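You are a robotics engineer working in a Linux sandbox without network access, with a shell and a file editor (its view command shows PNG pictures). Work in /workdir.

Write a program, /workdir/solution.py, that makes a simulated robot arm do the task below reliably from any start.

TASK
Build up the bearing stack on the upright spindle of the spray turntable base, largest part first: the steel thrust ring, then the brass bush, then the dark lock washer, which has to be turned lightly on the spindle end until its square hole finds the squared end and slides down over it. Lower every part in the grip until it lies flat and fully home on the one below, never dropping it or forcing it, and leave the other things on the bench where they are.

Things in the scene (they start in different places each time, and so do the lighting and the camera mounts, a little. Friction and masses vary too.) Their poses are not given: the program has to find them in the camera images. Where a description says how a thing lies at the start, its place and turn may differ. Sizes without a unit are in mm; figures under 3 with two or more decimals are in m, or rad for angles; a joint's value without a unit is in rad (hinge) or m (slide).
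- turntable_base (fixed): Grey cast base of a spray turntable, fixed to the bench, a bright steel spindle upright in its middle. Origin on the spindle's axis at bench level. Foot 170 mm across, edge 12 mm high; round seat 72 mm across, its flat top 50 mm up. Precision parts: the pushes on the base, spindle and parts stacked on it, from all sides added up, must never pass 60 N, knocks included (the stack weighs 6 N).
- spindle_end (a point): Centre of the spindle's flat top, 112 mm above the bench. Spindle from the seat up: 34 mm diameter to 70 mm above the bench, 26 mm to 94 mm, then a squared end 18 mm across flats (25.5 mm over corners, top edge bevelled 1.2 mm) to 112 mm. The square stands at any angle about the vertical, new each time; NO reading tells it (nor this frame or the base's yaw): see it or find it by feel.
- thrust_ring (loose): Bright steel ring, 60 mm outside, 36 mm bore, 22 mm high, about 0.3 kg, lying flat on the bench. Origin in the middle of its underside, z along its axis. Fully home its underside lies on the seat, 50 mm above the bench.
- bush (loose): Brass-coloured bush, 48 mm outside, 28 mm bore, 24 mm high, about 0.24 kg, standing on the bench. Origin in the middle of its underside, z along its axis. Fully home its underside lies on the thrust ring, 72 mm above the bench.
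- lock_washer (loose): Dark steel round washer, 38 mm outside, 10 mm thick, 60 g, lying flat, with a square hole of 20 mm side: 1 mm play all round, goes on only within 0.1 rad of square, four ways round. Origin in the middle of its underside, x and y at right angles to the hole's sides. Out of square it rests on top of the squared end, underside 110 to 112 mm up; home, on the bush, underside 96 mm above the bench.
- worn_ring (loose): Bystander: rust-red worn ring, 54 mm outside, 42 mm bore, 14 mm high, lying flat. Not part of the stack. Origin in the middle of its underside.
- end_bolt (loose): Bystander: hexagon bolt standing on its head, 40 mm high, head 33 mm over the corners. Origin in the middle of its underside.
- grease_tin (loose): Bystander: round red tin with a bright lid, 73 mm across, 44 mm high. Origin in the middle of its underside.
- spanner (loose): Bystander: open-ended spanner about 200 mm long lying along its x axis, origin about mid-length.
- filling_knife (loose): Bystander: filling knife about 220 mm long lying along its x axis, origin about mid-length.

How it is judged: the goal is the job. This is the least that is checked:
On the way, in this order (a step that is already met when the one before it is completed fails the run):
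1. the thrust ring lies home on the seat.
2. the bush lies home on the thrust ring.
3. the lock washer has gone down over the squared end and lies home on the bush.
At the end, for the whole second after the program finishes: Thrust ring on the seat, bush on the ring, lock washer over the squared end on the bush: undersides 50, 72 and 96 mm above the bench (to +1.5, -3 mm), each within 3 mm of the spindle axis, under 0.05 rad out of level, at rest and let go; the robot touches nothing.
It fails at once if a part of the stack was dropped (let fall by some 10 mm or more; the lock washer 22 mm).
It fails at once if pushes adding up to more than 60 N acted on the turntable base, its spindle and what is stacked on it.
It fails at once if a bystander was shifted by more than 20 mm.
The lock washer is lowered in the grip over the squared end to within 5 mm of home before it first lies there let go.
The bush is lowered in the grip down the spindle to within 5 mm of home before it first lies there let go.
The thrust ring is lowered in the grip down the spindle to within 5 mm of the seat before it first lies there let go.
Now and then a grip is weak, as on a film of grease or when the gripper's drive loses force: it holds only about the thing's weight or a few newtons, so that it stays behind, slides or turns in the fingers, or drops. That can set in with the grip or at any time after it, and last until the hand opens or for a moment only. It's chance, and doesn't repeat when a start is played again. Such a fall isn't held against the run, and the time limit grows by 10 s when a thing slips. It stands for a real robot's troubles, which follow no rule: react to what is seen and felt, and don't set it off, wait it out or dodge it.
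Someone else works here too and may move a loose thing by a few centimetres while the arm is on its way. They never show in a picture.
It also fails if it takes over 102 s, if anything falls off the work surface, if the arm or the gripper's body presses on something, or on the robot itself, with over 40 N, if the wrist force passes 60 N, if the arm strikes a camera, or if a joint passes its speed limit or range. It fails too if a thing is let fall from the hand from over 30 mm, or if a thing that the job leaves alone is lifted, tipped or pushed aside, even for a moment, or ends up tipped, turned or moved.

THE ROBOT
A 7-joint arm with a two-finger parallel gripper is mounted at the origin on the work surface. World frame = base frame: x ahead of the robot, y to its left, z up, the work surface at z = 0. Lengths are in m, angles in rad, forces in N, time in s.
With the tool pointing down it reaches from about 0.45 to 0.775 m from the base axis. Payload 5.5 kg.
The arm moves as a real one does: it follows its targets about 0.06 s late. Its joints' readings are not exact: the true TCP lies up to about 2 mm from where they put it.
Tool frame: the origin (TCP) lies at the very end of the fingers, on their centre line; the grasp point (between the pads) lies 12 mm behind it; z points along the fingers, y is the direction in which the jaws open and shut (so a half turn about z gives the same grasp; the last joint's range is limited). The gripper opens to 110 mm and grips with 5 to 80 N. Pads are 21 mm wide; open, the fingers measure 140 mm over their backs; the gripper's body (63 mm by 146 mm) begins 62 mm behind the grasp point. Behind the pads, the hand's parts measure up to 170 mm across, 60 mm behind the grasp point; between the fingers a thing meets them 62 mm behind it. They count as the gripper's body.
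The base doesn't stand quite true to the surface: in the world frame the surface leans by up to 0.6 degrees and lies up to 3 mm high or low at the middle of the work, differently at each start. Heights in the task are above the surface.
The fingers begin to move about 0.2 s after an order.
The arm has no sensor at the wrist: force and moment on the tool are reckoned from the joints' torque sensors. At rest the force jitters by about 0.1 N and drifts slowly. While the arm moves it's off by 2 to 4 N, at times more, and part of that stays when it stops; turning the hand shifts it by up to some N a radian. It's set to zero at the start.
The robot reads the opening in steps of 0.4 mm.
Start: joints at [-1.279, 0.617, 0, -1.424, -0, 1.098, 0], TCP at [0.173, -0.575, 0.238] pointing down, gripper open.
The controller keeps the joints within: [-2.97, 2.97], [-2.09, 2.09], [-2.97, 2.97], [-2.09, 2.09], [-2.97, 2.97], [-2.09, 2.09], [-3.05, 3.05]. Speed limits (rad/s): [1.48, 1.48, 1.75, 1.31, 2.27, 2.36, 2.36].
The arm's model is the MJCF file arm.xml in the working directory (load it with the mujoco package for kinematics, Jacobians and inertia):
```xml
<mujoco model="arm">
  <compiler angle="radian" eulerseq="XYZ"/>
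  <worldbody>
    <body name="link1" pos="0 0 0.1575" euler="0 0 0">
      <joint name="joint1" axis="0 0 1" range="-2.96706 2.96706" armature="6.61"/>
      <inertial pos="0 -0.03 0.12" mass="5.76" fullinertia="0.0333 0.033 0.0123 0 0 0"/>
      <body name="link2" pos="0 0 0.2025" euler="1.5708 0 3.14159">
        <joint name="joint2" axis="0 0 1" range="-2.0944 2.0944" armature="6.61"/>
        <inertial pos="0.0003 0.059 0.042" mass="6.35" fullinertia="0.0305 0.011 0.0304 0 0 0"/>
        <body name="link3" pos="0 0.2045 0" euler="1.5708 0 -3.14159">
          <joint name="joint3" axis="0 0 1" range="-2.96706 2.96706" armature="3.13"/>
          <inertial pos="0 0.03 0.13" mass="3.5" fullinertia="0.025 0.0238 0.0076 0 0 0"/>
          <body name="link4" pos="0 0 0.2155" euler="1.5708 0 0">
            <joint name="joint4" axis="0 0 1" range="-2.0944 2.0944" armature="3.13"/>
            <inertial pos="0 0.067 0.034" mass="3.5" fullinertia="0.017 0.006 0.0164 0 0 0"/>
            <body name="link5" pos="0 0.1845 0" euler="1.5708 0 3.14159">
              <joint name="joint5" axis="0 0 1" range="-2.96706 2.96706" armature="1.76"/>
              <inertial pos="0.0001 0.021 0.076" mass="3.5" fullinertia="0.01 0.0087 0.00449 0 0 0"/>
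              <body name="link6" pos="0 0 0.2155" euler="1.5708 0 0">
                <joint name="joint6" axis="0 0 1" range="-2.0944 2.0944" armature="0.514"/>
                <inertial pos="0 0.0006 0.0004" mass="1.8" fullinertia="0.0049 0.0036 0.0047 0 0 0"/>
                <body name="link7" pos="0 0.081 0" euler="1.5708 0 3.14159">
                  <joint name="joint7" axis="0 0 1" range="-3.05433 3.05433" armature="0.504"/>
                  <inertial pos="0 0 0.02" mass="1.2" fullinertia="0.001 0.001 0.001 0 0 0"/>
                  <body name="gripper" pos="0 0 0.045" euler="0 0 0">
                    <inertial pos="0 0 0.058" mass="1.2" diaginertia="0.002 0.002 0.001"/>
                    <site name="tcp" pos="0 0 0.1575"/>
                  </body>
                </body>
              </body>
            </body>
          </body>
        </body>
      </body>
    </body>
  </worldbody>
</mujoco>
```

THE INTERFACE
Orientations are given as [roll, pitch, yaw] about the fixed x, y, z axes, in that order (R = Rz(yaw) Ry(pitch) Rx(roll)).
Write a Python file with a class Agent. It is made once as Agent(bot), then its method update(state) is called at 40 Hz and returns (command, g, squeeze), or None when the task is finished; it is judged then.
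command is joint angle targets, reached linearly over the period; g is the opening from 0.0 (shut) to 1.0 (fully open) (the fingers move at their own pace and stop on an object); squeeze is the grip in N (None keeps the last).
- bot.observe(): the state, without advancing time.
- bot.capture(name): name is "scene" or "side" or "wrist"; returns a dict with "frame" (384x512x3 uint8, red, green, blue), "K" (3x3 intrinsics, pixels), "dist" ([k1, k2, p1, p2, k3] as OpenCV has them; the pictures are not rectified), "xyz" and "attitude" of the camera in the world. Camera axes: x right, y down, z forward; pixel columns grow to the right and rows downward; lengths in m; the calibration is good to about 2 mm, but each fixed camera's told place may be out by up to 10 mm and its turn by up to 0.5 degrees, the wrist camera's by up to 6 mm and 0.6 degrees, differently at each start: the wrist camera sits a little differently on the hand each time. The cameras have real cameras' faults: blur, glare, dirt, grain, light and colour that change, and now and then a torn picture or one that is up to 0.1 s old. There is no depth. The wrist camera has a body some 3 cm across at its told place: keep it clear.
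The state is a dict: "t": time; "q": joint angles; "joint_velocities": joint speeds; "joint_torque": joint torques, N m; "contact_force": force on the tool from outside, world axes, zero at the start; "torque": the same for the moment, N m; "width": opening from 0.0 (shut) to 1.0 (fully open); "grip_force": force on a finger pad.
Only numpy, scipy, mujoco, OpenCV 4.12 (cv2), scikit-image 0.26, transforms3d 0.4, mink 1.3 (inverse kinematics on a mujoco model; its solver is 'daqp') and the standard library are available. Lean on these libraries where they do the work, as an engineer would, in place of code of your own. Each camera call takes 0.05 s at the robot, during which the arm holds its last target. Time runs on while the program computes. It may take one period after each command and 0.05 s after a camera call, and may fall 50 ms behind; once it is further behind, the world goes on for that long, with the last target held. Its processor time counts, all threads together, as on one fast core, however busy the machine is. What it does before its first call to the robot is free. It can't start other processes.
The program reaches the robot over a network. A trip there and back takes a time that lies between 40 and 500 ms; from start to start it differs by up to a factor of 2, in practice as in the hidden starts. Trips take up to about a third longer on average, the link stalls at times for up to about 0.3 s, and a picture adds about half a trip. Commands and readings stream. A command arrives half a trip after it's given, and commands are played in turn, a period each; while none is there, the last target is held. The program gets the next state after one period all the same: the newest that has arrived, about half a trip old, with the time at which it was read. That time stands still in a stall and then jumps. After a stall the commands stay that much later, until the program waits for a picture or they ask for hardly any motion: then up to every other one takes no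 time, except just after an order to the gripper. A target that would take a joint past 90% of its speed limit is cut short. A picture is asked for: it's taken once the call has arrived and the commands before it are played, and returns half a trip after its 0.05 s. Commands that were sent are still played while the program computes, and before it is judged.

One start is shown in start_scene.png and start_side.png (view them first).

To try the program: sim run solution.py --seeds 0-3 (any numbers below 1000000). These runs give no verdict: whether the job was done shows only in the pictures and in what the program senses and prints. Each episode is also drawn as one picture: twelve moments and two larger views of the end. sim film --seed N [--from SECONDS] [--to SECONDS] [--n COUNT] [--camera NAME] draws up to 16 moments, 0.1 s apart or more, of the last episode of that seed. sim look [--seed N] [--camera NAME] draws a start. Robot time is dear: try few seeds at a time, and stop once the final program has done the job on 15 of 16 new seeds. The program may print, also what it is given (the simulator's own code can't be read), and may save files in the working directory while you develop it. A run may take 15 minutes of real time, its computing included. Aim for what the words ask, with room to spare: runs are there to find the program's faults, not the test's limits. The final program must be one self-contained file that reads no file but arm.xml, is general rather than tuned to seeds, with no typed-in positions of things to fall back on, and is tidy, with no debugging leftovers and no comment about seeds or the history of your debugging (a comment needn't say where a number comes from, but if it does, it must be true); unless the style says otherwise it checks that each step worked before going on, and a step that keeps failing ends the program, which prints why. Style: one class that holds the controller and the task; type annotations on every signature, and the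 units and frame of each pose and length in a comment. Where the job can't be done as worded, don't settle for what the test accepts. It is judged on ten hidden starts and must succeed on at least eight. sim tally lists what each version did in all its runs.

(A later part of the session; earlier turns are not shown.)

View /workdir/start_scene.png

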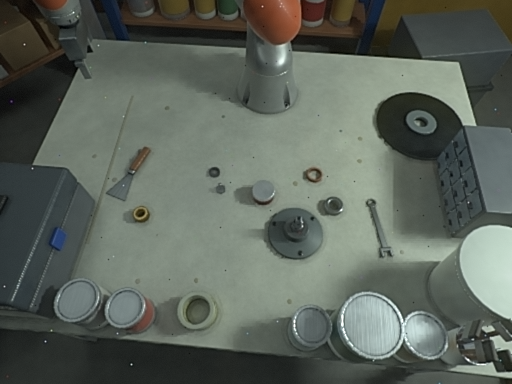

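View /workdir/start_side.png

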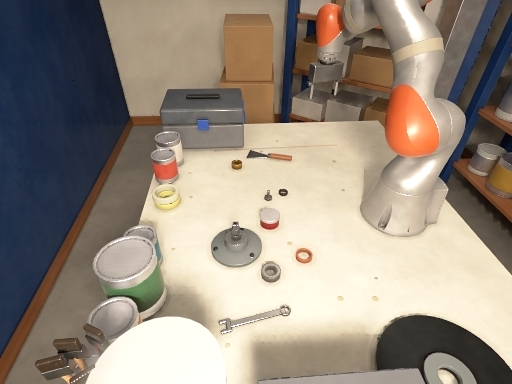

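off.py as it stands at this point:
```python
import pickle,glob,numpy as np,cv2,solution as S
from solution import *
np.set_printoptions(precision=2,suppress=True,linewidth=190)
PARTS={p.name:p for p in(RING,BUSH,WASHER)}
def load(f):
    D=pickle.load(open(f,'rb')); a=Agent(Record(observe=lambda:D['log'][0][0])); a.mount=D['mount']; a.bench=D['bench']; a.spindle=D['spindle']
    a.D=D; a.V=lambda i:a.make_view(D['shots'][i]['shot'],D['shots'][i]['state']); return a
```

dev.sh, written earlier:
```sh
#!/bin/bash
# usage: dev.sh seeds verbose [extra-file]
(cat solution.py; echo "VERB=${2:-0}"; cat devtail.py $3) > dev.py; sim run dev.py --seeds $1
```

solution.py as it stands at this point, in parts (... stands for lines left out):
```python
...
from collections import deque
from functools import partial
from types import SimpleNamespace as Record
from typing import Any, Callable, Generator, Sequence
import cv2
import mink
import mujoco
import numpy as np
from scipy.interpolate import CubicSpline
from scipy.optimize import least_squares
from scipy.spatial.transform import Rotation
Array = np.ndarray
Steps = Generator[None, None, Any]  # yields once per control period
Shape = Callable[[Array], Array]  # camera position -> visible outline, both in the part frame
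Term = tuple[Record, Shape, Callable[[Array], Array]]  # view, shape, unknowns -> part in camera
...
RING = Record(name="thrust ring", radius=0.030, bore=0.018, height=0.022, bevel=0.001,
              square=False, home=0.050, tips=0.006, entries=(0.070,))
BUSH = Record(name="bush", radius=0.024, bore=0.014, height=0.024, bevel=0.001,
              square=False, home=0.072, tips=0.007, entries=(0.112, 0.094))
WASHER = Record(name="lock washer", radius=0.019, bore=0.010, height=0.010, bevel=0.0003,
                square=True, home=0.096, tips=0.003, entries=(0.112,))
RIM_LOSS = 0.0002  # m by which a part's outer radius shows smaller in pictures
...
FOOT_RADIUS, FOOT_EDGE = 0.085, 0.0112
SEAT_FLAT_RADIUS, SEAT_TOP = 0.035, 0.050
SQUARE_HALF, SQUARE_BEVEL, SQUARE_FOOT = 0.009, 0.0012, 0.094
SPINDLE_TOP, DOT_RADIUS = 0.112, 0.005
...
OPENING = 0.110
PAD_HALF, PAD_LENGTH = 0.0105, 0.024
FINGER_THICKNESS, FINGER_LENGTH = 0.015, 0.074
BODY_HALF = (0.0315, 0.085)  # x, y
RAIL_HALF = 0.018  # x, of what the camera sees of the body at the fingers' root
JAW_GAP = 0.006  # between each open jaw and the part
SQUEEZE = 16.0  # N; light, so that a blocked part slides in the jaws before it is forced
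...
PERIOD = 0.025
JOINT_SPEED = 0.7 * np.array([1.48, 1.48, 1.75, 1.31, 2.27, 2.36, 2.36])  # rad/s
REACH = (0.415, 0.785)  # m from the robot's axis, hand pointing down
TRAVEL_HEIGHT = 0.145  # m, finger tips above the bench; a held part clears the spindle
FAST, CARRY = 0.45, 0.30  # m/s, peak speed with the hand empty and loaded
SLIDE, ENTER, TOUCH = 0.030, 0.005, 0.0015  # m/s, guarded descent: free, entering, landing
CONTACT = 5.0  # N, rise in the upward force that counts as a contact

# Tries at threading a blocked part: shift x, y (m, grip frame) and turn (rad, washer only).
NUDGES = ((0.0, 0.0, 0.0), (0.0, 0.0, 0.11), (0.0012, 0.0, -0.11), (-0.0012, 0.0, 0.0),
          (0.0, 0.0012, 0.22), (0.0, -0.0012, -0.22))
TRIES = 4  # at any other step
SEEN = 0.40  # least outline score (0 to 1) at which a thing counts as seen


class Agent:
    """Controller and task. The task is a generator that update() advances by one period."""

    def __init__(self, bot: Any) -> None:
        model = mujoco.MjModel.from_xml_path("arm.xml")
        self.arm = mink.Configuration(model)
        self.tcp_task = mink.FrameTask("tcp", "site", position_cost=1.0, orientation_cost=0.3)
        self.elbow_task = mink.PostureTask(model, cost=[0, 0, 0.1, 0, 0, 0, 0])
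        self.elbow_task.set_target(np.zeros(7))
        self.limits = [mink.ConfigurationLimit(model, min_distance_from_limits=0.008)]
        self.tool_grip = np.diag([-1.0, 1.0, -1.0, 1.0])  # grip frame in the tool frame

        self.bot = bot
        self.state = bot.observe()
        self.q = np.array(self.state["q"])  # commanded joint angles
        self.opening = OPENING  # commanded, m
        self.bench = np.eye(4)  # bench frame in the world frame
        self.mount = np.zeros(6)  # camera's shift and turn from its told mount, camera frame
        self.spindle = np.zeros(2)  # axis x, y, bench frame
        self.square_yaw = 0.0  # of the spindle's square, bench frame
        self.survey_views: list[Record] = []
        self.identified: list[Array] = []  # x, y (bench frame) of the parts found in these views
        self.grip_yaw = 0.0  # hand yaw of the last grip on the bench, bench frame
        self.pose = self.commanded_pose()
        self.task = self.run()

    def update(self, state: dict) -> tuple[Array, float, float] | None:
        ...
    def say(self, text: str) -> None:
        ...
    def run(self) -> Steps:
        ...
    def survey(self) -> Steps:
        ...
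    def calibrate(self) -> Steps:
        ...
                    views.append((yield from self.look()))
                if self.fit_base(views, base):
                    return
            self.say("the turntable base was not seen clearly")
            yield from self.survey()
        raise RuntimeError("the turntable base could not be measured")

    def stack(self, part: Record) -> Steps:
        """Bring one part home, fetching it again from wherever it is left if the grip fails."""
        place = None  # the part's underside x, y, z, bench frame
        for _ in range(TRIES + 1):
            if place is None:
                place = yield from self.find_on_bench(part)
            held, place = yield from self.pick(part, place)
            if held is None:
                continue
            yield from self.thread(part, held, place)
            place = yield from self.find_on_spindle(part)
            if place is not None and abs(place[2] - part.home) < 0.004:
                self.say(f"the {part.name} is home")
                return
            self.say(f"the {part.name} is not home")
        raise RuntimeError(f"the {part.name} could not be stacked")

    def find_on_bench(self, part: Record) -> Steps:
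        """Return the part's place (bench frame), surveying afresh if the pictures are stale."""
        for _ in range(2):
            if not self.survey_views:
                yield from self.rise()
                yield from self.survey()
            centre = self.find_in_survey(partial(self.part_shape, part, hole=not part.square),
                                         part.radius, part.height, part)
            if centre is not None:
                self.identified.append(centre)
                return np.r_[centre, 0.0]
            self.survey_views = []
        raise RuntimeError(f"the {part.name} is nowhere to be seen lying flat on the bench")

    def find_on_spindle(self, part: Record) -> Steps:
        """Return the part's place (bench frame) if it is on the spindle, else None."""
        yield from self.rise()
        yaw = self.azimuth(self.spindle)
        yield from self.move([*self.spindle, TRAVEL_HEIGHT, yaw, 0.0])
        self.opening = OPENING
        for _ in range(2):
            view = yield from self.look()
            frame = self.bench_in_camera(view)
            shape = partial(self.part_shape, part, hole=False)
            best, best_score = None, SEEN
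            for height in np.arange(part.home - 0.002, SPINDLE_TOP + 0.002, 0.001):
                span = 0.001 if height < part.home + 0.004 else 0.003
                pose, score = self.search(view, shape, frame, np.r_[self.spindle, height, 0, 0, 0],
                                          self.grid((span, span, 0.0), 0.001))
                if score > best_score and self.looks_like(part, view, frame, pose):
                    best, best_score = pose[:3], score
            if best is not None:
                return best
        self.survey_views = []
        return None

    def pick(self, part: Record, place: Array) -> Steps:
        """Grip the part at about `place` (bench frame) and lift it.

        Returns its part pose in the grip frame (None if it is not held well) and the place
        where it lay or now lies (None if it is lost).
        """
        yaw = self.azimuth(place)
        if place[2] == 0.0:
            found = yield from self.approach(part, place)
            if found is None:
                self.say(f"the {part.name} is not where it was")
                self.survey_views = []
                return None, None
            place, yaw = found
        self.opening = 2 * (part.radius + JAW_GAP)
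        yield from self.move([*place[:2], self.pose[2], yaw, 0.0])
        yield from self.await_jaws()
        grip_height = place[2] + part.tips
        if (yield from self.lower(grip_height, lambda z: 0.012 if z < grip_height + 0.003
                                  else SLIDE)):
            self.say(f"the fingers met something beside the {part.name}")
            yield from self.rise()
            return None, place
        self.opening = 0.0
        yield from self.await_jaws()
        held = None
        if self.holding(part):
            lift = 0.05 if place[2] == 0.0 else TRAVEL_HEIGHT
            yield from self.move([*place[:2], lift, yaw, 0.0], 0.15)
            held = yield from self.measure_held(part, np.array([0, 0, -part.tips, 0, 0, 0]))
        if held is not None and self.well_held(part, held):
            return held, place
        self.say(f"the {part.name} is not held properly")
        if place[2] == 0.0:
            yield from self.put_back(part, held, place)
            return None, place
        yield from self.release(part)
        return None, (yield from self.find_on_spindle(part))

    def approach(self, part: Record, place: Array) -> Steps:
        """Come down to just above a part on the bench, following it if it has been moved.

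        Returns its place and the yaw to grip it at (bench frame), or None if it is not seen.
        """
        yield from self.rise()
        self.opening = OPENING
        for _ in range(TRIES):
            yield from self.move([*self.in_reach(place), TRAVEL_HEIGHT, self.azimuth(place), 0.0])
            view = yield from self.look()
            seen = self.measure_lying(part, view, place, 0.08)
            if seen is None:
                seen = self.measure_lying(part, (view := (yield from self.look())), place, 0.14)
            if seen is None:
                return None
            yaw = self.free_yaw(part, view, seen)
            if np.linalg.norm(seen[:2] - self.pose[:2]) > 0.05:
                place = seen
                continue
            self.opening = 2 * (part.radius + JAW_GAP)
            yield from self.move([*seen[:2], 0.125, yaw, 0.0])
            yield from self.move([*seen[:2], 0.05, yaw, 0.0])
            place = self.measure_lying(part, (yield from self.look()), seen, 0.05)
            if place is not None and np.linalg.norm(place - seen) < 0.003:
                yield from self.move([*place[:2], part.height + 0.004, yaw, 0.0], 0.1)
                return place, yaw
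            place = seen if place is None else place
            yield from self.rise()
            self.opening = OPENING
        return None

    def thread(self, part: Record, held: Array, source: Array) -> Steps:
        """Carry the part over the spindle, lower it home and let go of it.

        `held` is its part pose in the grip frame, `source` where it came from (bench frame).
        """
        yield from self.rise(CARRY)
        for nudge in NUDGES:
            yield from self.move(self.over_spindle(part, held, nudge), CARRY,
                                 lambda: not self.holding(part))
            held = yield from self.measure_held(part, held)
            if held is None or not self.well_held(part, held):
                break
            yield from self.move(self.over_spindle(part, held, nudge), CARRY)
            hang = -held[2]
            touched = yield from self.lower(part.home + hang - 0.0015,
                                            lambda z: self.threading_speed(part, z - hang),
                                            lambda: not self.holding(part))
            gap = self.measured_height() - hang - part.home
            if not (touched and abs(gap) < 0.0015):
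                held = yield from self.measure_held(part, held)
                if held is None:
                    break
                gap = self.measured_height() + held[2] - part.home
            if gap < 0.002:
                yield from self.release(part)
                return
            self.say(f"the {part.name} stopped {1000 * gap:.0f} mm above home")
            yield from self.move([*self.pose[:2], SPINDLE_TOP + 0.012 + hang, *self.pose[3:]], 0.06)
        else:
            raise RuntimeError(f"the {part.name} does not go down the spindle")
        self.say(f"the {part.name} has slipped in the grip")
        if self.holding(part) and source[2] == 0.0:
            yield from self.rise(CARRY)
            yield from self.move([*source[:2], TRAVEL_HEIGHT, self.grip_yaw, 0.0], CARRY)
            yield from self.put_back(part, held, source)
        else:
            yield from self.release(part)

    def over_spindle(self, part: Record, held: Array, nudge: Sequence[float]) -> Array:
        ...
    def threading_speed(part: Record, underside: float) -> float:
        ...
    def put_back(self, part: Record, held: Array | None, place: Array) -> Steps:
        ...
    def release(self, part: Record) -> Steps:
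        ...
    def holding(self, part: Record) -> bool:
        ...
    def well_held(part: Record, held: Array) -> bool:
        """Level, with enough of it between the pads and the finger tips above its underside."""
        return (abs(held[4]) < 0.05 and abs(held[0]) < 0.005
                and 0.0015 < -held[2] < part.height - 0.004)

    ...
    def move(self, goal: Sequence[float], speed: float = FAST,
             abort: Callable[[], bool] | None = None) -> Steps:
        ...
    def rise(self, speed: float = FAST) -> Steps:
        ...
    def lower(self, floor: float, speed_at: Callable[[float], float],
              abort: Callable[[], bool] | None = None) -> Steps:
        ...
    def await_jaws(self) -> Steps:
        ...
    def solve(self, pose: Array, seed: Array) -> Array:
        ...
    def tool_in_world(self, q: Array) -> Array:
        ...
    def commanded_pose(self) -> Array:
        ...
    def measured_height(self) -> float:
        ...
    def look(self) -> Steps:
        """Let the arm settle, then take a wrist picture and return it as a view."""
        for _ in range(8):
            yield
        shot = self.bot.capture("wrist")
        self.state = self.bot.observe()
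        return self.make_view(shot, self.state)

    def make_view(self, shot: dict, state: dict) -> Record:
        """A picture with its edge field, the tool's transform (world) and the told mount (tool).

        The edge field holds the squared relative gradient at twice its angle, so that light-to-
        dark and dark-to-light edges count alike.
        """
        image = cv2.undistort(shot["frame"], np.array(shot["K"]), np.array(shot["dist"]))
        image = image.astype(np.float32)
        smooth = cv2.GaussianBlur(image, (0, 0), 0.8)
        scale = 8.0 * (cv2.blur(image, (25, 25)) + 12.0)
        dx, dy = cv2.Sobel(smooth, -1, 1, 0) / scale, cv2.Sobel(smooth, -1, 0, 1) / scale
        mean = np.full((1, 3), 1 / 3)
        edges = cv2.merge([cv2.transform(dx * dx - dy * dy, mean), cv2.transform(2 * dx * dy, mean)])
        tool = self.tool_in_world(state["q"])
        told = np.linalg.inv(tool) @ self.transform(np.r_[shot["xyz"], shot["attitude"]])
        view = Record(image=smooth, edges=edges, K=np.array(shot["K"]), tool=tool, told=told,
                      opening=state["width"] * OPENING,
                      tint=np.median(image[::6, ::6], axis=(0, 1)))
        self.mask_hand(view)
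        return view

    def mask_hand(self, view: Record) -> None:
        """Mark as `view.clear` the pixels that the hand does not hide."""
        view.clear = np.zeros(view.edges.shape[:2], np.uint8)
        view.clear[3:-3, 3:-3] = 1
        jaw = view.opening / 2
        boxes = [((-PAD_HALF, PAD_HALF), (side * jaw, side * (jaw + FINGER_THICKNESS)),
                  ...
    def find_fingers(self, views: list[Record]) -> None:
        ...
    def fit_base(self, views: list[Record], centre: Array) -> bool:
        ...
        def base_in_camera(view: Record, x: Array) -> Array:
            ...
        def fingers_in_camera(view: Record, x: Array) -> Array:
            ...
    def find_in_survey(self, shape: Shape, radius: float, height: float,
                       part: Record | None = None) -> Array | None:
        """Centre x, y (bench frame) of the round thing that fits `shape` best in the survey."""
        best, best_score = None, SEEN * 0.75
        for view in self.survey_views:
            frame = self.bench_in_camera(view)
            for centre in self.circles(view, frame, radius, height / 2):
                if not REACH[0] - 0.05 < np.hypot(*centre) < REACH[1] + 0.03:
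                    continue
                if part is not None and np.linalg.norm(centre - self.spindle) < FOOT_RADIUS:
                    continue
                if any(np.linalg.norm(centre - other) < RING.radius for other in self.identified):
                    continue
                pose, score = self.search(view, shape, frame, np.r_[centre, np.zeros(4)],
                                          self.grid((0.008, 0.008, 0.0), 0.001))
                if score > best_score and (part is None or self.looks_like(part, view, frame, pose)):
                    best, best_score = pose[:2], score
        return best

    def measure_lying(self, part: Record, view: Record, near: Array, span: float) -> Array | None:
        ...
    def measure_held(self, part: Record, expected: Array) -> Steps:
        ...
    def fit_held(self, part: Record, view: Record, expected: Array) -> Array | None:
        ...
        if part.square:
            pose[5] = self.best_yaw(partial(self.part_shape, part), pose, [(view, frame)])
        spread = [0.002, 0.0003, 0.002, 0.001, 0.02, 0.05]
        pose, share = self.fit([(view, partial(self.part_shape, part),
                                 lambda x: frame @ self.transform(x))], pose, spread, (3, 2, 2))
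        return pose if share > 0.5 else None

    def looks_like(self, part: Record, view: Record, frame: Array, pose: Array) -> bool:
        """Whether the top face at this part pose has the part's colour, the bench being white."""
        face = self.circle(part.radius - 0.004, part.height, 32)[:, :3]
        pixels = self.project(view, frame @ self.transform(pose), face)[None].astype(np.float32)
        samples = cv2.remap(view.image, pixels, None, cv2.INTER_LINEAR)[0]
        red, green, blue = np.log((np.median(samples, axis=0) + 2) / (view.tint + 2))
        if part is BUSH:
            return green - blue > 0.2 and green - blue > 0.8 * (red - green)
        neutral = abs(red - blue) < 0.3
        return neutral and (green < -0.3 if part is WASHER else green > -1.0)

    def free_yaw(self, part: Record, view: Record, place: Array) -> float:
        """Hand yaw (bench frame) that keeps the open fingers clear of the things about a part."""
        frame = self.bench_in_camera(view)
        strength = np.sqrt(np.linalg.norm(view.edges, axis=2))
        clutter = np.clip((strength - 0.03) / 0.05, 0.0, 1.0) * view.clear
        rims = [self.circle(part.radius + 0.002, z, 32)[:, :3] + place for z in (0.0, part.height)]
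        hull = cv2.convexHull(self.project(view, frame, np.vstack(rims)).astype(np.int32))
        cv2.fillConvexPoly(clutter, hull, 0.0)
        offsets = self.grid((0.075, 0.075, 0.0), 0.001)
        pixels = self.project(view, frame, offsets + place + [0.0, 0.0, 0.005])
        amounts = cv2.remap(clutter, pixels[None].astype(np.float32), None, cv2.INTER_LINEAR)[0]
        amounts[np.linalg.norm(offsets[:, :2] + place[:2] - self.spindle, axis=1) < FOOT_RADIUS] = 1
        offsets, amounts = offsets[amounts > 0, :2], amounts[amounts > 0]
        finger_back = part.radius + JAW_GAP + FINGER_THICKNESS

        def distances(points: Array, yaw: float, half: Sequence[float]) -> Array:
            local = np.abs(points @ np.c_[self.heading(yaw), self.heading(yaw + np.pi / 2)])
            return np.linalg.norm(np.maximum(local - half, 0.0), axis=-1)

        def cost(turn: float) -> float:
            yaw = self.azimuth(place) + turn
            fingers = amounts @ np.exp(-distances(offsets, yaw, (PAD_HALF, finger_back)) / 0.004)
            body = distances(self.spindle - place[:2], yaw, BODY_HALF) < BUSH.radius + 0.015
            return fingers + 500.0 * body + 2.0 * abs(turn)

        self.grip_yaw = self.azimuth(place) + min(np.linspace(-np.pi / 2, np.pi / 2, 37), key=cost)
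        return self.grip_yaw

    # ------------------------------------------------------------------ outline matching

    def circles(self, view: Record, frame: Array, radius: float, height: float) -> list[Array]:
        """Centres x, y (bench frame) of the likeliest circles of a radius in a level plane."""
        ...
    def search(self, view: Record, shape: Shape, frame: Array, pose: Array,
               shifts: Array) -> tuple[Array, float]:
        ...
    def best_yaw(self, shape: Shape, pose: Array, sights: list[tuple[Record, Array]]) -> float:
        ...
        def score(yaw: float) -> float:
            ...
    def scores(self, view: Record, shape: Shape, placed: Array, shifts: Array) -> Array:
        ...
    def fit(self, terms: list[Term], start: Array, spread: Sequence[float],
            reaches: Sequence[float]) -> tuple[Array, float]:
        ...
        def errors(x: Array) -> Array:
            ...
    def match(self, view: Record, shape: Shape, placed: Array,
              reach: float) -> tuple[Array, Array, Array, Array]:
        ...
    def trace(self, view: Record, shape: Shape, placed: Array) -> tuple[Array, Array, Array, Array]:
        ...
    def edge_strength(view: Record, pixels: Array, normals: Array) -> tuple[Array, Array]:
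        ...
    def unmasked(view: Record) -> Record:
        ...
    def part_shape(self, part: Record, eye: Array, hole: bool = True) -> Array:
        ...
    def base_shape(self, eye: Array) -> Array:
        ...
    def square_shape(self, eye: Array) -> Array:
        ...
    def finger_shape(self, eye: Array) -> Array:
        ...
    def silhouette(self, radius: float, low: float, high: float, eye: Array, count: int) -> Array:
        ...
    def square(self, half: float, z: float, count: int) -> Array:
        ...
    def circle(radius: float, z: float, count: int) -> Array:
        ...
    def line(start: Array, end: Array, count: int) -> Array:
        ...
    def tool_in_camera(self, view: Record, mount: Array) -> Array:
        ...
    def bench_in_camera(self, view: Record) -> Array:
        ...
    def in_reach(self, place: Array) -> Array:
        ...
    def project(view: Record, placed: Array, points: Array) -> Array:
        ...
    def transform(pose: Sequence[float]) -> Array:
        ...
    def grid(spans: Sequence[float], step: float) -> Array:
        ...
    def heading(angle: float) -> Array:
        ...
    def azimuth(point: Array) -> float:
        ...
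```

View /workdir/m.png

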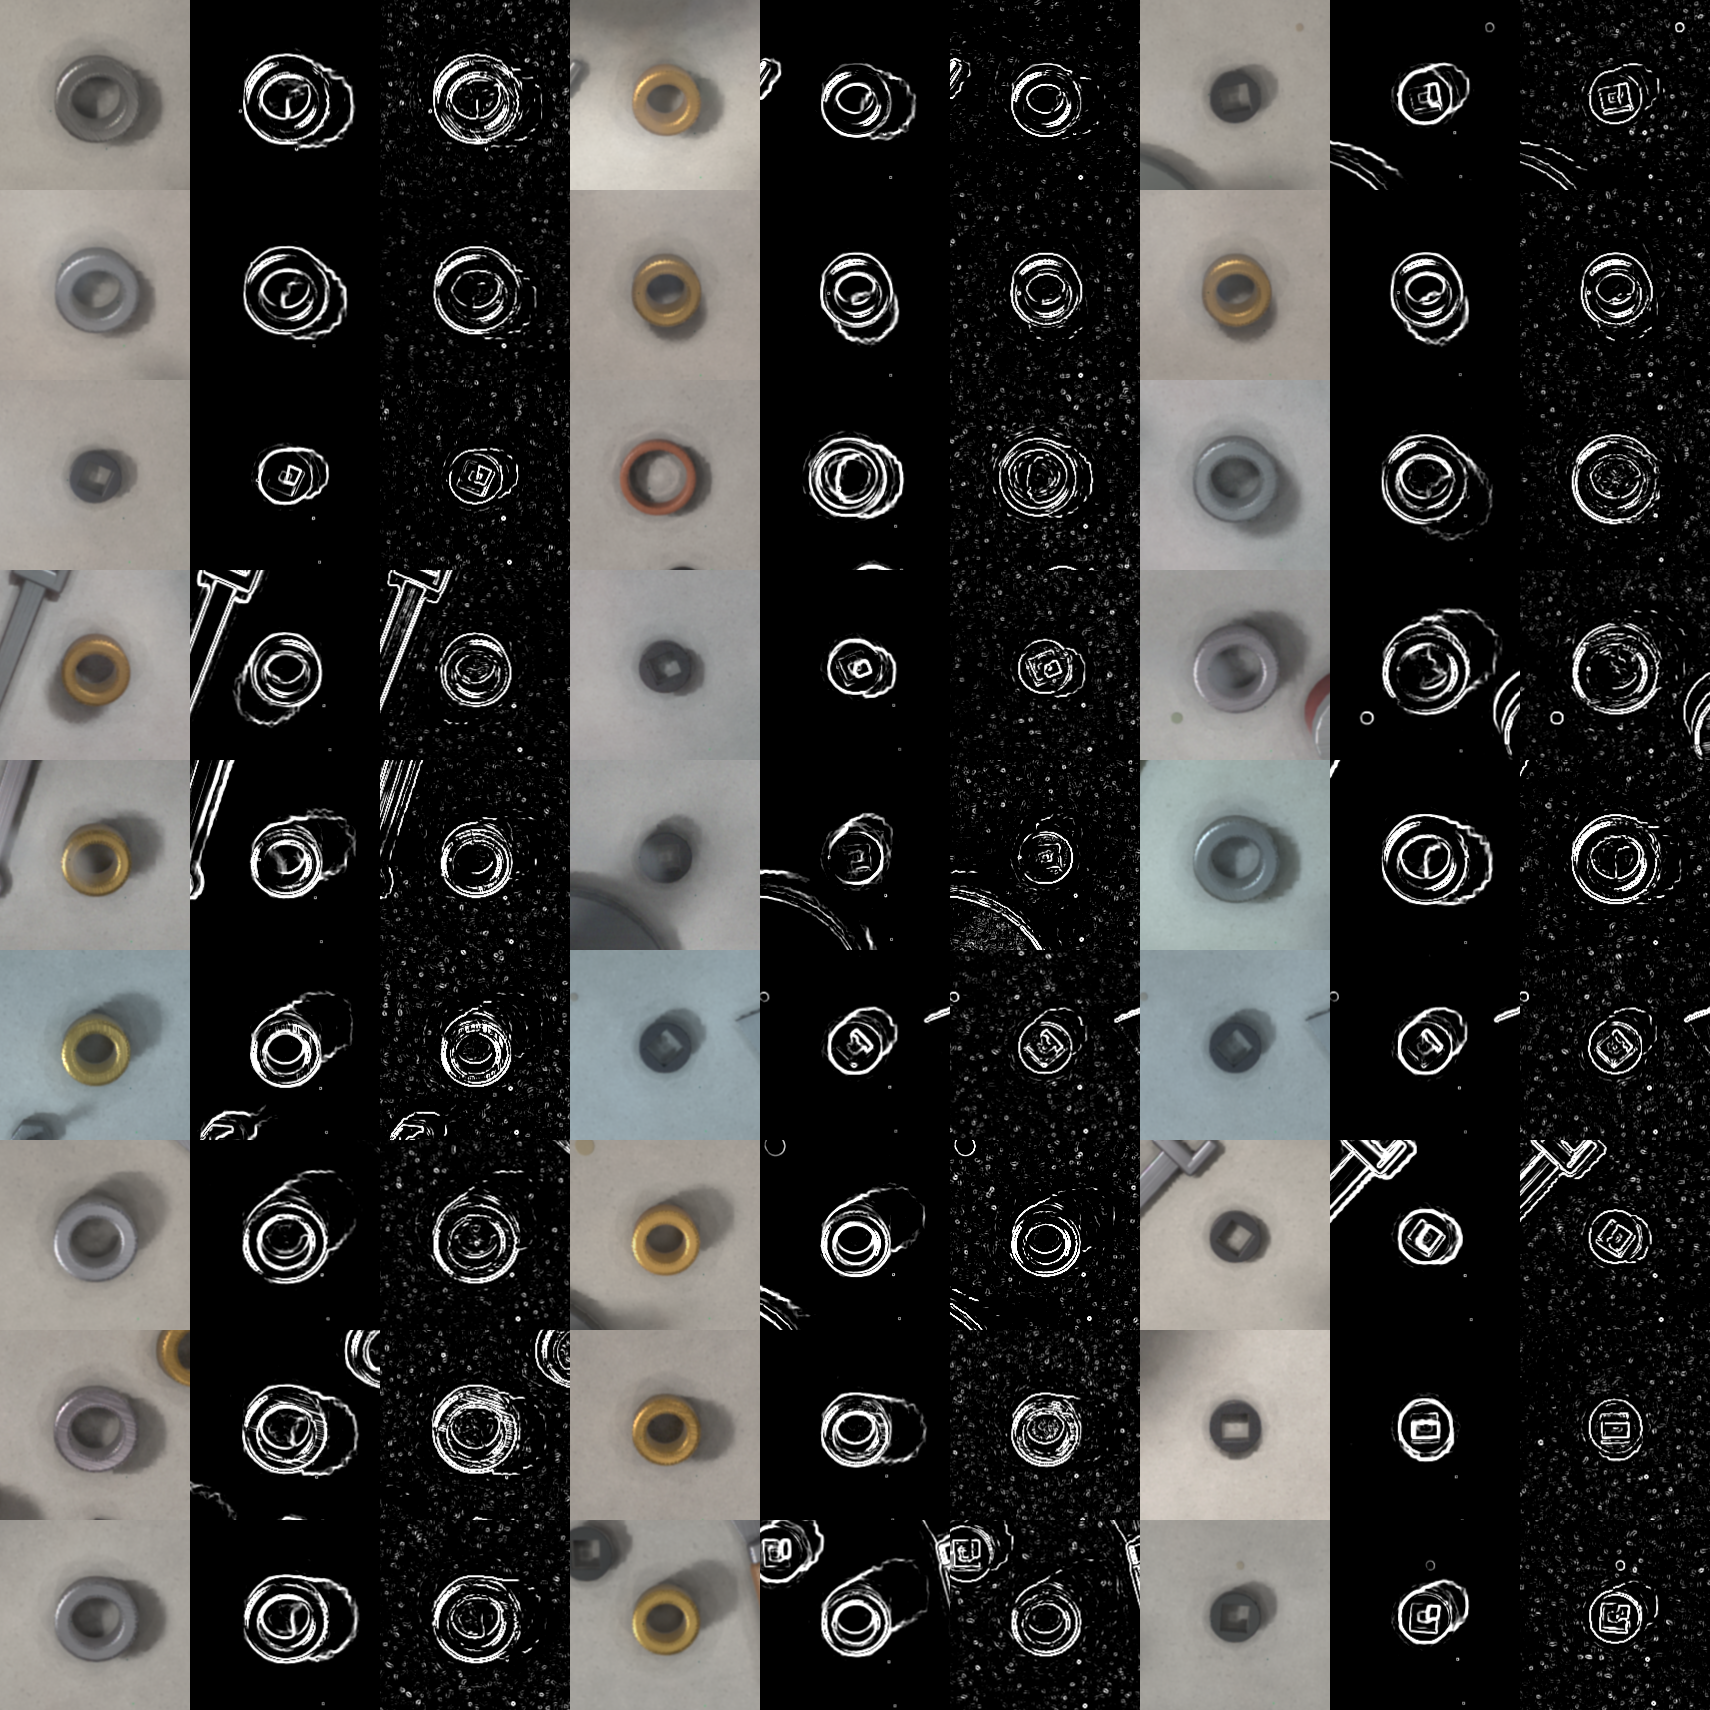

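```bash
cd /workdir; python - <<'E'
import re
s=open('solution.py').read()
def sub(a,b):
    global s
    assert s.count(a)==1,(s.count(a),a); s=s.replace(a,b)
def method(name,new):
    global s
    m=re.search(r'    def '+name+r'\(.*?(?=\n    (def |@|# ---))',s,re.S); s=s[:m.start()]+new.strip('\n')+'\n'+s[m.end():]
method('looks_like','''
    def looks_like(self, part: Record, view: Record, frame: Array, pose: Array) -> bool:
        """Whether the whole top face at this part pose has the part's colour."""
        def colours(radii: Sequence[float]) -> Array:
            """Log red, green and blue relative to the bench, on circles round the top face."""
            points = np.vstack([self.circle(radius, part.height, 24)[:, :3] for radius in radii])
            pixels = self.project(view, frame @ self.transform(pose), points)[None]
            pixels = pixels.astype(np.float32)
            clear = cv2.remap(view.clear, pixels, None, cv2.INTER_NEAREST)[0] > 0
            samples = cv2.remap(view.image, pixels, None, cv2.INTER_LINEAR)[0, clear]
            return np.log((samples + 4) / (view.tint + 4)).T

        inner = part.bore * (1.3 if part.square else 1.0)
        red, green, blue = colours(np.linspace(inner + 0.002, part.radius - 0.002, 3))
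        around = colours([part.radius + 0.010])[1]
        if len(green) < 54 or len(around) == 0:
            return False
        if part is BUSH:
            return np.percentile(green - blue, 20) > 0.13 and np.median(red - green) < 0.34
        grey = np.percentile(red - green, 85) < 0.19 and np.percentile(green - blue, 80) < 0.16
        if part is WASHER:
            return grey and np.percentile(green, 70) < min(np.percentile(around, 70), 0.0) - 0.3
        return grey
''')
sub('''        strength = np.sqrt(np.linalg.norm(view.edges, axis=2))
        clutter = np.clip((strength - 0.03) / 0.05, 0.0, 1.0) * view.clear
''','''        fine = np.sqrt(np.linalg.norm(view.edges, axis=2))
        coarse = np.sqrt(np.linalg.norm(self.edge_field(view.image, 2.0), axis=2))
        sharp = np.clip((fine - 1.3 * coarse - 0.005) / 0.015, 0.1, 1.0)  # shadows' edges are soft
        clutter = np.clip((fine - 0.03) / 0.05, 0.0, 1.0) * sharp * view.clear
''')
sub("/ 0.004)\n            body","/ 0.005)\n            body")
method('make_view','''
    def make_view(self, shot: dict, state: dict) -> Record:
        """A picture with its edges, the tool's transform (world) and the told mount (tool)."""
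        matrix = np.array(shot["K"])
        image = cv2.undistort(shot["frame"], matrix, np.array(shot["dist"])).astype(np.float32)
        tool = self.tool_in_world(state["q"])
        told = np.linalg.inv(tool) @ self.transform(np.r_[shot["xyz"], shot["attitude"]])
        view = Record(image=cv2.GaussianBlur(image, (0, 0), 0.8), edges=self.edge_field(image, 0.8),
                      tint=np.median(image[::6, ::6], axis=(0, 1)), K=matrix, tool=tool,
                      told=told, opening=state["width"] * OPENING)
        self.mask_hand(view)
        return view

    @staticmethod
    def edge_field(image: Array, blur: float) -> Array:
        """Squared relative gradient, as a vector at twice its angle so that its sign drops out."""
        smooth = cv2.GaussianBlur(image, (0, 0), blur)
        scale = 8.0 * (cv2.blur(image, (25, 25)) + 12.0)
        dx, dy = cv2.Sobel(smooth, -1, 1, 0) / scale, cv2.Sobel(smooth, -1, 0, 1) / scale
        mean = np.full((1, 3), 1 / 3)
        return cv2.merge([cv2.transform(dx * dx - dy * dy, mean), cv2.transform(2 * dx * dy, mean)])
''')
open('solution.py','w').write(s)
E
cat > sp.py <<'E'
from off import *
def scan(a,p,v,hole):
    fr=a.bench_in_camera(v); R=[]
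    for h in np.arange(p.home-.002,.114,.001):
        sp=.001 if h<p.home+.004 else .003
        pose,sc=a.search(v,partial(a.part_shape,p,hole=False),fr,np.r_[a.spindle,h,0,0,0],a.grid((sp,sp,0),.001))
        if a.looks_like(p,v,fr,pose): R.append((sc,pose))
    if not R: return '   none        '
    sc,pose=max(R,key=lambda r:r[0])
    sh=partial(a.part_shape,p,hole=False)
    x,share=a.fit([(v,sh,lambda x:fr@a.transform(np.r_[x,0,0,0]))],pose[:3],[.0005,.0005,.002],(2,2))
    return f'{sc:.2f} {share:.2f} {1000*(x[2]-p.home):5.1f}'
for f in sorted(glob.glob('data/r_*')):
  a=load(f); I=[5]+[i for i,s in enumerate(a.D['shots']) if s.get('call',[0])[0]=='spindle']
  if len(I)!=4: continue
  V=[a.V(i) for i in I]
  print(f[7:11],' | '.join(scan(a,p,V[k+1],0)+' absent '+scan(a,p,V[k],0) for k,p in enumerate(PARTS.values())))
for f in sorted(glob.glob('data/r_*')):
  a=load(f); o=[]
  for i,s in enumerate(a.D['shots']):
    c=s.get('call')
    if c and c[0]=='lying':
      r=a.measure_lying(PARTS[c[1]],a.V(i),c[2],c[3]); o.append(('-' if c[-1] is None else 'x')+('-' if r is None else 'x'))
  a.survey_views=[a.V(i) for i in range(3)]; print(f[7:11],*o,end=' ')
  for p in PARTS.values():
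    c=a.find_in_survey(partial(a.part_shape,p,hole=not p.square),p.radius,p.height,p); a.identified.append(c)
    t=[s['call'][-1] for s in a.D['shots'] if s.get('call',[0,0])[:2]==('lying',p.name) and s['call'][-1] is not None]
    print(round(1e3*np.linalg.norm(c-t[-1][:2])) if t else c,end=' ')
  print()
E
python sp.py
```

```text
5293 0.54 0.75  -0.8 absent 0.22 0.33  -2.8 | 0.66 0.98  -0.6 absent    none         | 0.67 0.88   1.3 absent    none        
5327 0.44 0.78  -2.1 absent 0.24 0.38  -4.2 | 0.64 0.94  -0.4 absent    none         | 0.62 0.83   0.6 absent    none        
5678 0.43 0.56  -3.8 absent 0.32 0.39   3.6 | 0.63 0.89  -0.4 absent    none         | 0.63 0.86   0.3 absent    none        
5702 0.56 0.83  -0.1 absent 0.27 0.36  -2.0 | 0.66 0.89   0.1 absent    none         | 0.66 0.80   1.0 absent    none        
6020 0.55 0.70  -1.1 absent 0.24 0.31   6.6 | 0.69 0.95  -0.1 absent    none         | 0.69 0.94   0.4 absent    none        
6043 0.57 0.84   0.2 absent 0.23 0.38  -3.0 | 0.70 0.98  -0.5 absent    none         | 0.73 0.91   0.9 absent    none        
6211 0.49 0.81   0.1 absent 0.33 0.47   6.0 | 0.60 0.84  -1.4 absent    none         | 0.63 0.84  -0.1 absent    none        
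6269 0.60 0.83   0.5 absent 0.29 0.45  -4.4 | 0.73 0.97  -0.0 absent    none         | 0.73 0.83   1.1 absent    none        
6339 0.50 0.62  -0.3 absent 0.27 0.38  -3.5 | 0.68 0.97  -0.3 absent    none         | 0.68 0.86   0.8 absent    none        
5293 xx xx xx xx -- -- xx xx 18 1 2 
5327 xx xx xx xx xx xx xx xx 24 1 2 
5342 x- -- -- -- x- -- x- x- x- -- -- -- x- -- x- x- x- -- -- -- x- -- x- -- x- -- x- -- 491 [ 0.64 -0.32] [0.5  0.19] 
5678 xx xx xx xx xx xx 3 1 1 
5702 xx xx xx xx xx xx 1 0 2 
6020 xx xx xx xx xx xx xx xx 1 1 1 
6043 x- -- x- x- x- -- -- -- xx xx xx xx xx xx 1 2 1 
6211 xx xx xx xx xx xx 1 1 1 
6269 xx xx xx xx xx xx 2 1 3 
6339 xx xx xx xx xx xx xx xx 16 1 2
```

```bash
cd /workdir; cat > ed.py <<'E'
import re
s=open('solution.py').read()
def sub(a,b):
    global s
    assert s.count(a)==1,(s.count(a),a); s=s.replace(a,b)
def method(name,new):
    global s
    m=re.search(r'    def '+name+r'\(.*?(?=\n    (def |@|# ---))',s,re.S); s=s[:m.start()]+(new.strip('\n')+'\n' if new else '')+s[m.end()+(0 if new else 1):]
def save(): open('solution.py','w').write(s)
E
python - <<'E'
from ed import *
method('stack','''
    def stack(self, part: Record) -> Steps:
        """Bring one part home, fetching it again from wherever it is left if the grip fails."""
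        place = None  # the part's underside x, y, z, bench frame
        for _ in range(TRIES + 1):
            if place is None:
                place = yield from self.find_on_bench(part)
            if place[2] == 0.0:
                place = yield from self.approach(part, place)
                if place is None:
                    self.say(f"the {part.name} is not where it was")
                    continue
            held = yield from self.pick(part, place)
            if held is None and place[2] == 0.0:
                continue
            if held is None or not (yield from self.thread(part, held)):
                if self.holding(part):
                    place = yield from self.put_back(part)
                    continue
                place = yield from self.find_on_spindle(part)
                if place is None or not self.is_home(part, place):
                    continue
            yield from self.rise()
            self.say(f"the {part.name} is home")
            return
        raise RuntimeError(f"the {part.name} could not be stacked")
''')
method('find_on_bench','''
    def find_on_bench(self, part: Record) -> Steps:
        """Return the part's place (bench frame), surveying afresh if the survey has no new one."""
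        shape = partial(self.part_shape, part, hole=not part.square)
        for attempt in range(3):
            if attempt > 0:
                yield from self.rise()
                yield from self.survey()
            centre = self.find_in_survey(shape, part.radius, part.height, part)
            if centre is not None:
                self.identified.append(centre)
                return np.r_[centre, 0.0]
        raise RuntimeError(f"the {part.name} is nowhere to be seen lying flat")
''')
method('find_on_spindle','''
    def find_on_spindle(self, part: Record) -> Steps:
        """Return the part's place (bench frame) if it is on the spindle, else None."""
        yield from self.release(part)
        yield from self.rise()
        self.opening = OPENING
        yield from self.move([*self.spindle, TRAVEL_HEIGHT, self.azimuth(self.spindle), 0.0])
        for _ in range(2):
            place = self.measure_threaded(part, (yield from self.look()))
            if place is not None:
                return place
        return None
''')
method('pick','''
    def pick(self, part: Record, place: Array) -> Steps:
        """Grip the part at `place` (bench frame) from above and lift it.

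        Returns its part pose in the grip frame, or None if the grip is no good. A part that
        is held badly over the bench is set down again.
        """
        self.opening = 2 * (part.radius + JAW_GAP)
        yield from self.move([*place[:2], place[2] + part.height + 0.004, self.pose[3], 0.0], 0.12)
        yield from self.await_jaws()
        height = place[2] + part.tips
        if (yield from self.lower(height, lambda z: 0.012 if z < height + 0.003 else SLIDE)):
            self.say(f"the fingers met something beside the {part.name}")
            return None
        self.opening = 0.0
        yield from self.await_jaws()
        held = None
        if self.holding(part):
            lift = 0.05 if place[2] == 0.0 else TRAVEL_HEIGHT
            yield from self.move([*place[:2], lift, *self.pose[3:]], 0.12)
            held = yield from self.measure_held(part, np.array([0, 0, -part.tips, 0, 0, 0]))
        if (held is not None and self.well_held(part, held) and held[2] > -part.tips - 0.003
                and self.state["grip_force"] > 0.6 * SQUEEZE):
            return held
        self.say(f"the {part.name} is not held firmly")
        if place[2] == 0.0:
            yield from self.set_down(part)
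        return None
''')
sub('''        Returns its place and the yaw to grip it at (bench frame), or None if it is not seen.
''','''        Leaves the hand turned clear of the things about it. Returns the part's place (bench
        frame), or None if it is not seen.
''')
sub('''                yield from self.move([*place[:2], part.height + 0.004, yaw, 0.0], 0.1)
                return place, yaw
''','''                self.source = np.r_[place[:2], TRAVEL_HEIGHT, yaw, 0.0]
                return place
''')
sub("        self.grip_yaw = 0.0  # hand yaw of the last grip on the bench, bench frame\n","")
sub("        self.task = self.run()","        self.source = self.pose  # hand pose above the last grip on the bench\n        self.task = self.run()")
sub('''        self.grip_yaw = self.azimuth(place) + min(np.linspace(-np.pi / 2, np.pi / 2, 37), key=cost)
        return self.grip_yaw''','''        return self.azimuth(place) + min(np.linspace(-np.pi / 2, np.pi / 2, 37), key=cost)''')
method('thread','''
    def thread(self, part: Record, held: Array) -> Steps:
        """Carry the part over the spindle, lower it home and let go; return whether it got there.

        `held` is its part pose in the grip frame.
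        """
        def lost() -> bool:
            return not self.holding(part)

        yield from self.rise(CARRY)
        for nudge in NUDGES:
            if not lost():
                yield from self.move(self.over_spindle(part, held, nudge), CARRY, lost)
            held = yield from self.measure_held(part, held, trusted=True)
            if held is None or not self.well_held(part, held):
                break
            yield from self.move(self.over_spindle(part, held, nudge), CARRY)
            hang = -held[2]
            touched = yield from self.lower(part.home + max(hang - 0.002, 0.0008),
                                            lambda z: self.threading_speed(part, z - hang), lost)
            gap = self.measured_height() - hang - part.home
            home = touched and gap < 0.0015 and not lost()
            if not home and not lost():
                place = self.measure_threaded(part, (yield from self.look()))
                home = place is not None and self.is_home(part, place)
            if home or not touched or lost():
                yield from self.release(part)
                if home:
                    return True
                break
            self.say(f"the {part.name} stopped {1000 * gap:.0f} mm above home")
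            yield from self.move([*self.pose[:2], SPINDLE_TOP + 0.012 + hang, *self.pose[3:]], 0.06)
        else:
            self.say(f"the {part.name} does not go down the spindle")
            return False
        self.say(f"the {part.name} has slipped in the grip")
        return False
''')
method('put_back','''
    def put_back(self, part: Record) -> Steps:
        """Lay the held part down where it came from; return its place there (bench frame)."""
        yield from self.rise(CARRY)
        yield from self.move(self.source, CARRY)
        yield from self.move([*self.source[:2], 0.04, *self.source[3:]], CARRY)
        yield from self.set_down(part)
        return np.r_[self.source[:2], 0.0]

    def set_down(self, part: Record) -> Steps:
        """Lower whatever is in the jaws until it meets the bench, and let go."""
        yield from self.lower(part.tips, lambda z: 0.01 if z < part.height else SLIDE,
                              lambda: not self.holding(part))
        yield from self.release(part)
''')
sub('''    @staticmethod
    def well_held''','''    @staticmethod
    def is_home(part: Record, place: Array) -> bool:
        return place[2] < part.home + 0.0035

    @staticmethod
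    def well_held''')
sub("part.height - 0.004)\n","part.height - 0.003)\n")
method('measure_held','''
    def measure_threaded(self, part: Record, view: Record) -> Array | None:
        """Place (bench frame) of the part if it shows on the spindle, at whatever height."""
        frame = self.bench_in_camera(view)
        shape = partial(self.part_shape, part, hole=False)
        best, best_score = None, SEEN
        for height in np.arange(part.home - 0.002, SPINDLE_TOP + 0.002, 0.001):
            play = 0.001 if height < part.entries[-1] - 0.003 else 0.004
            pose, score = self.search(view, shape, frame, np.r_[self.spindle, height, 0, 0, 0],
                                      self.grid((play, play, 0.0), 0.001))
            if score > best_score and self.looks_like(part, view, frame, pose):
                best, best_score = pose[:3], score
        return best

    def measure_held(self, part: Record, expected: Array, trusted: bool = False) -> Steps:
        """Return the part's pose in the grip frame, or None if it is not seen in the jaws."""
        for _ in range(2):
            if not self.holding(part):
                return None
            held = self.fit_held(part, (yield from self.look()), expected, trusted)
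            if held is not None:
                return held
        return None
''')
method('fit_held','''
    def fit_held(self, part: Record, view: Record, expected: Array, trusted: bool) -> Array | None:
        """Part pose in the grip frame, searched for about the part pose `expected`.

        The height is the least sure part of a fit, so a `trusted` one is kept unless the part
        has plainly slid.
        """
        frame = self.tool_in_camera(view, self.mount) @ self.tool_grip
        shape = partial(self.part_shape, part)
        pose, _ = self.search(view, partial(shape, hole=not part.square), frame, expected,
                              self.grid((0.005, 0.0, 0.014), 0.0005))
        if part.square:
            pose[5] = self.best_yaw(shape, pose, [(view, frame)])
        terms = [(view, shape, lambda x: frame @ self.transform(x))]
        pose, share = self.fit(terms, pose, [0.002, 0.0003, 0.002, 0.001, 0.02, 0.05], (3, 2, 2))
        if trusted and abs(pose[2] - expected[2]) < 0.0015:
            pose[2] = expected[2]
            pose, share = self.fit(terms, pose, [0.002, 0.0003, 0.00002, 0.001, 0.02, 0.05], (3, 2))
        return pose if share > 0.5 else None
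''')
sub("len(green) < 54","len(green) < 44")
sub("SEEN = 0.40","SEEN = 0.38")
save()
E
cat > drop.py <<'E'

Dev=Agent
class Agent(Dev):
    done=()
    part=None
    until=-1
    def thread(s,p,h):
        s.part=p; r=yield from super().thread(p,h); s.part=None; return r
    def update(s,st):
        r=super().update(st)
        if r is None: return r
        k=int(s.spindle[0]*1e4)
        if s.part is DROP[k][0] and not s.done and np.linalg.norm(s.commanded_pose()[:2]-s.spindle)<DROP[k][1]:
            s.done=True; s.until=st['t']+.3; s.say('  DROP')
        if st['t']<s.until: return r[0],(2*s.part.radius+.003)/OPENING if s.part else r[1],r[2]
        return r
class D(dict):
    def __missing__(s,k): return s[min(s,key=lambda j:abs(j-k))] if k else (0,0)
DROP=D({6269:(RING,.14),6211:(RING,.12),5702:(BUSH,.12),5293:(WASHER,.11)})
E
./dev.sh 2,4,5,6 0 drop.py
```

```text
seed 2: ran (57.78 s, 1.3 s of it while the program computed)
  peaks (forces smoothed over 0.04 s; joint_speed as a share of its limit): {'wrist_N': 10.71, 'joint_speed': 0.7}; upsets: ['thrust_ring was moved 19 mm at 11.5 s']
  printed:
     10.4 s    base True share 0.84 mount [-0.31 -4.08 -0.25  0.62 -3.36 -4.39] xy [529.38 -98.74] sq 1.072 id 5293
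     17.7 s    [9] held [ 0.17 -0.02 -5.79 -0.38 -0.86 -0.86] share 0.98
     20.4 s    [10] held [ 0.19 -0.18 -5.79 -0.02 -1.63  2.15] share 0.94
     25.6 s    lower touched True at 1.95 above floor; F range [3.83 5.15 6.29]
     26.7 s  the thrust ring is home
     34.6 s    [13] held [ 0.11 -0.   -6.83 -0.38  1.9   1.24] share 0.97
     38.1 s    [14] held [ 0.07 -0.09 -6.83 -0.33  2.03  2.6 ] share 0.93
     43.5 s    lower touched True at 1.67 above floor; F range [2.92 3.96 7.51]
     44.6 s  the bush is home
     51.1 s    [17] held [  -0.12   -0.03   -3.22   -0.35   -4.5  1417.33] share 1.00
     52.2 s    DROP
     52.9 s  the lock washer has slipped in the grip
     56.3 s  giving up: the place [ 0.4  -0.03  0.13] is out of reach
seed 4: ran (78.97 s, 1.68 s of it while the program computed)
  peaks (forces smoothed over 0.04 s; joint_speed as a share of its limit): {'wrist_N': 11.08, 'joint_speed': 0.69}
  printed:
     10.3 s    base True share 0.81 mount [ 0.17  2.91 -2.39  4.46  1.09  6.64] xy [626.93 -34.73] sq 1.088 id 6269
     17.7 s    [9] held [-0.17 -0.09 -5.99  0.65 -2.13  3.41] share 0.77
     18.9 s    DROP
     19.6 s  the thrust ring has slipped in the grip
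     23.9 s  the thrust ring is not where it was
     26.7 s  the thrust ring is not where it was
     39.6 s    [21] held [-0.22  0.1  -5.86  0.44  3.96 -3.35] share 0.76
     42.1 s    [22] held [-0.15 -0.18 -5.87  0.76 -5.2   0.19] share 0.81
     47.2 s    lower touched True at 2.13 above floor; F range [4.71 3.3  5.78]
     48.3 s  the thrust ring is home
     54.4 s    [25] held [-0.32 -0.08 -7.35 -0.27  3.73  2.36] share 1.00
     57.1 s    [26] held [-0.3   0.07 -7.35 -0.81  6.59 11.08] share 0.95
     62.5 s    lower touched True at 1.71 above floor; F range [3.2  3.97 6.03]
     63.5 s  the bush is home
     70.0 s    [29] held [ -0.44  -0.06  -3.43  -0.08   0.2  873.96] share 0.99
     72.5 s    [30] held [ -0.39   0.16  -3.43  -0.19   0.06 881.33] share 0.91
     76.6 s    lower touched True at 1.61 above floor; F range [3.25 3.99 5.61]
     77.5 s  the lock washer is home
     77.5 s  the stack is complete
seed 5: ran (78.31 s, 1.44 s of it while the program computed)
  peaks (forces smoothed over 0.04 s; joint_speed as a share of its limit): {'wrist_N': 10.11, 'joint_speed': 0.7}
  printed:
     10.1 s    base True share 0.83 mount [-1.39  4.72  0.46  0.61  0.18 -3.71] xy [621.15 136.34] sq 0.536 id 6211
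     17.6 s    [9] held [-0.18 -0.06 -6.59 -0.09  0.24 -0.19] share 0.82
     19.2 s    DROP
     19.9 s  the thrust ring has slipped in the grip
     33.5 s    [17] held [-0.14 -0.07 -6.57 -0.64 -0.23 -0.55] share 0.84
     35.9 s    [18] held [-0.28  0.14 -6.57 -0.32  0.26 -0.43] share 0.73
     41.4 s    lower touched True at 1.64 above floor; F range [3.18 3.38 9.38]
     42.5 s  the thrust ring is home
     49.0 s    [21] held [-0.39 -0.08 -7.54  0.15  2.7  -0.87] share 0.99
     52.0 s    [22] held [ -0.44   0.02  -7.54   0.62   4.3  -12.17] share 0.89
     57.6 s    lower touched True at 1.79 above floor; F range [2.62 3.09 6.62]
     58.7 s  the bush is home
     64.1 s  the lock washer is not held firmly
     70.3 s    [27] held [   0.21   -0.04   -2.64    0.24   -0.46 1433.63] share 0.96
     72.4 s    [28] held [   0.29    0.05   -2.64    0.93   -6.38 1400.43] share 0.82
     75.9 s    lower touched True at 2.11 above floor; F range [2.52 3.85 6.2 ]
     76.9 s  the lock washer is home
     76.9 s  the stack is complete
seed 6: ran (71.09 s, 1.46 s of it while the program computed)
  peaks (forces smoothed over 0.04 s; joint_speed as a share of its limit): {'wrist_N': 15.17, 'joint_speed': 0.7}
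  printed:
      9.9 s    base True share 0.88 mount [-1.8  -0.91  5.72  4.17  2.22  4.51] xy [570.26 -26.71] sq 0.552 id 5702
     16.9 s    [9] held [-0.   -0.01 -5.98  0.25  0.99 -4.55] share 0.80
     19.0 s    [10] held [  0.03  -0.14  -5.98   0.02  -6.8  -14.14] share 0.86
     24.2 s    lower touched True at 2.00 above floor; F range [2.83 4.05 7.27]
     25.3 s  the thrust ring is home
     32.2 s    [13] held [-0.12  0.02 -6.82  0.05 -1.88 -0.38] share 0.92
     34.0 s    DROP
     34.8 s  the bush has slipped in the grip
     47.2 s    [21] held [-0.22 -0.   -7.19 -0.11  2.9   1.12] share 0.99
     49.4 s    [22] held [-0.28 -0.19 -7.19  0.25  6.2   2.53] share 0.87
     54.9 s    lower touched True at 1.72 above floor; F range [3.05 2.25 8.72]
     56.0 s  the bush is home
     61.5 s    [25] held [ -0.73   0.08  -3.71   0.1    5.43 459.88] share 0.94
     63.4 s    [26] held [ -0.5   -0.05  -3.71   0.42  -4.86 449.44] share 0.90
     69.7 s  the lock washer is home
     69.7 s  the stack is complete
seed 2 drawn, picture: /workdir/pics/film_18_2.png
seed 4 drawn, picture: /workdir/pics/film_18_4.png
seed 5 drawn, picture: /workdir/pics/film_18_5.png
seed 6 drawn, picture: /workdir/pics/film_18_6.png
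4 run
```

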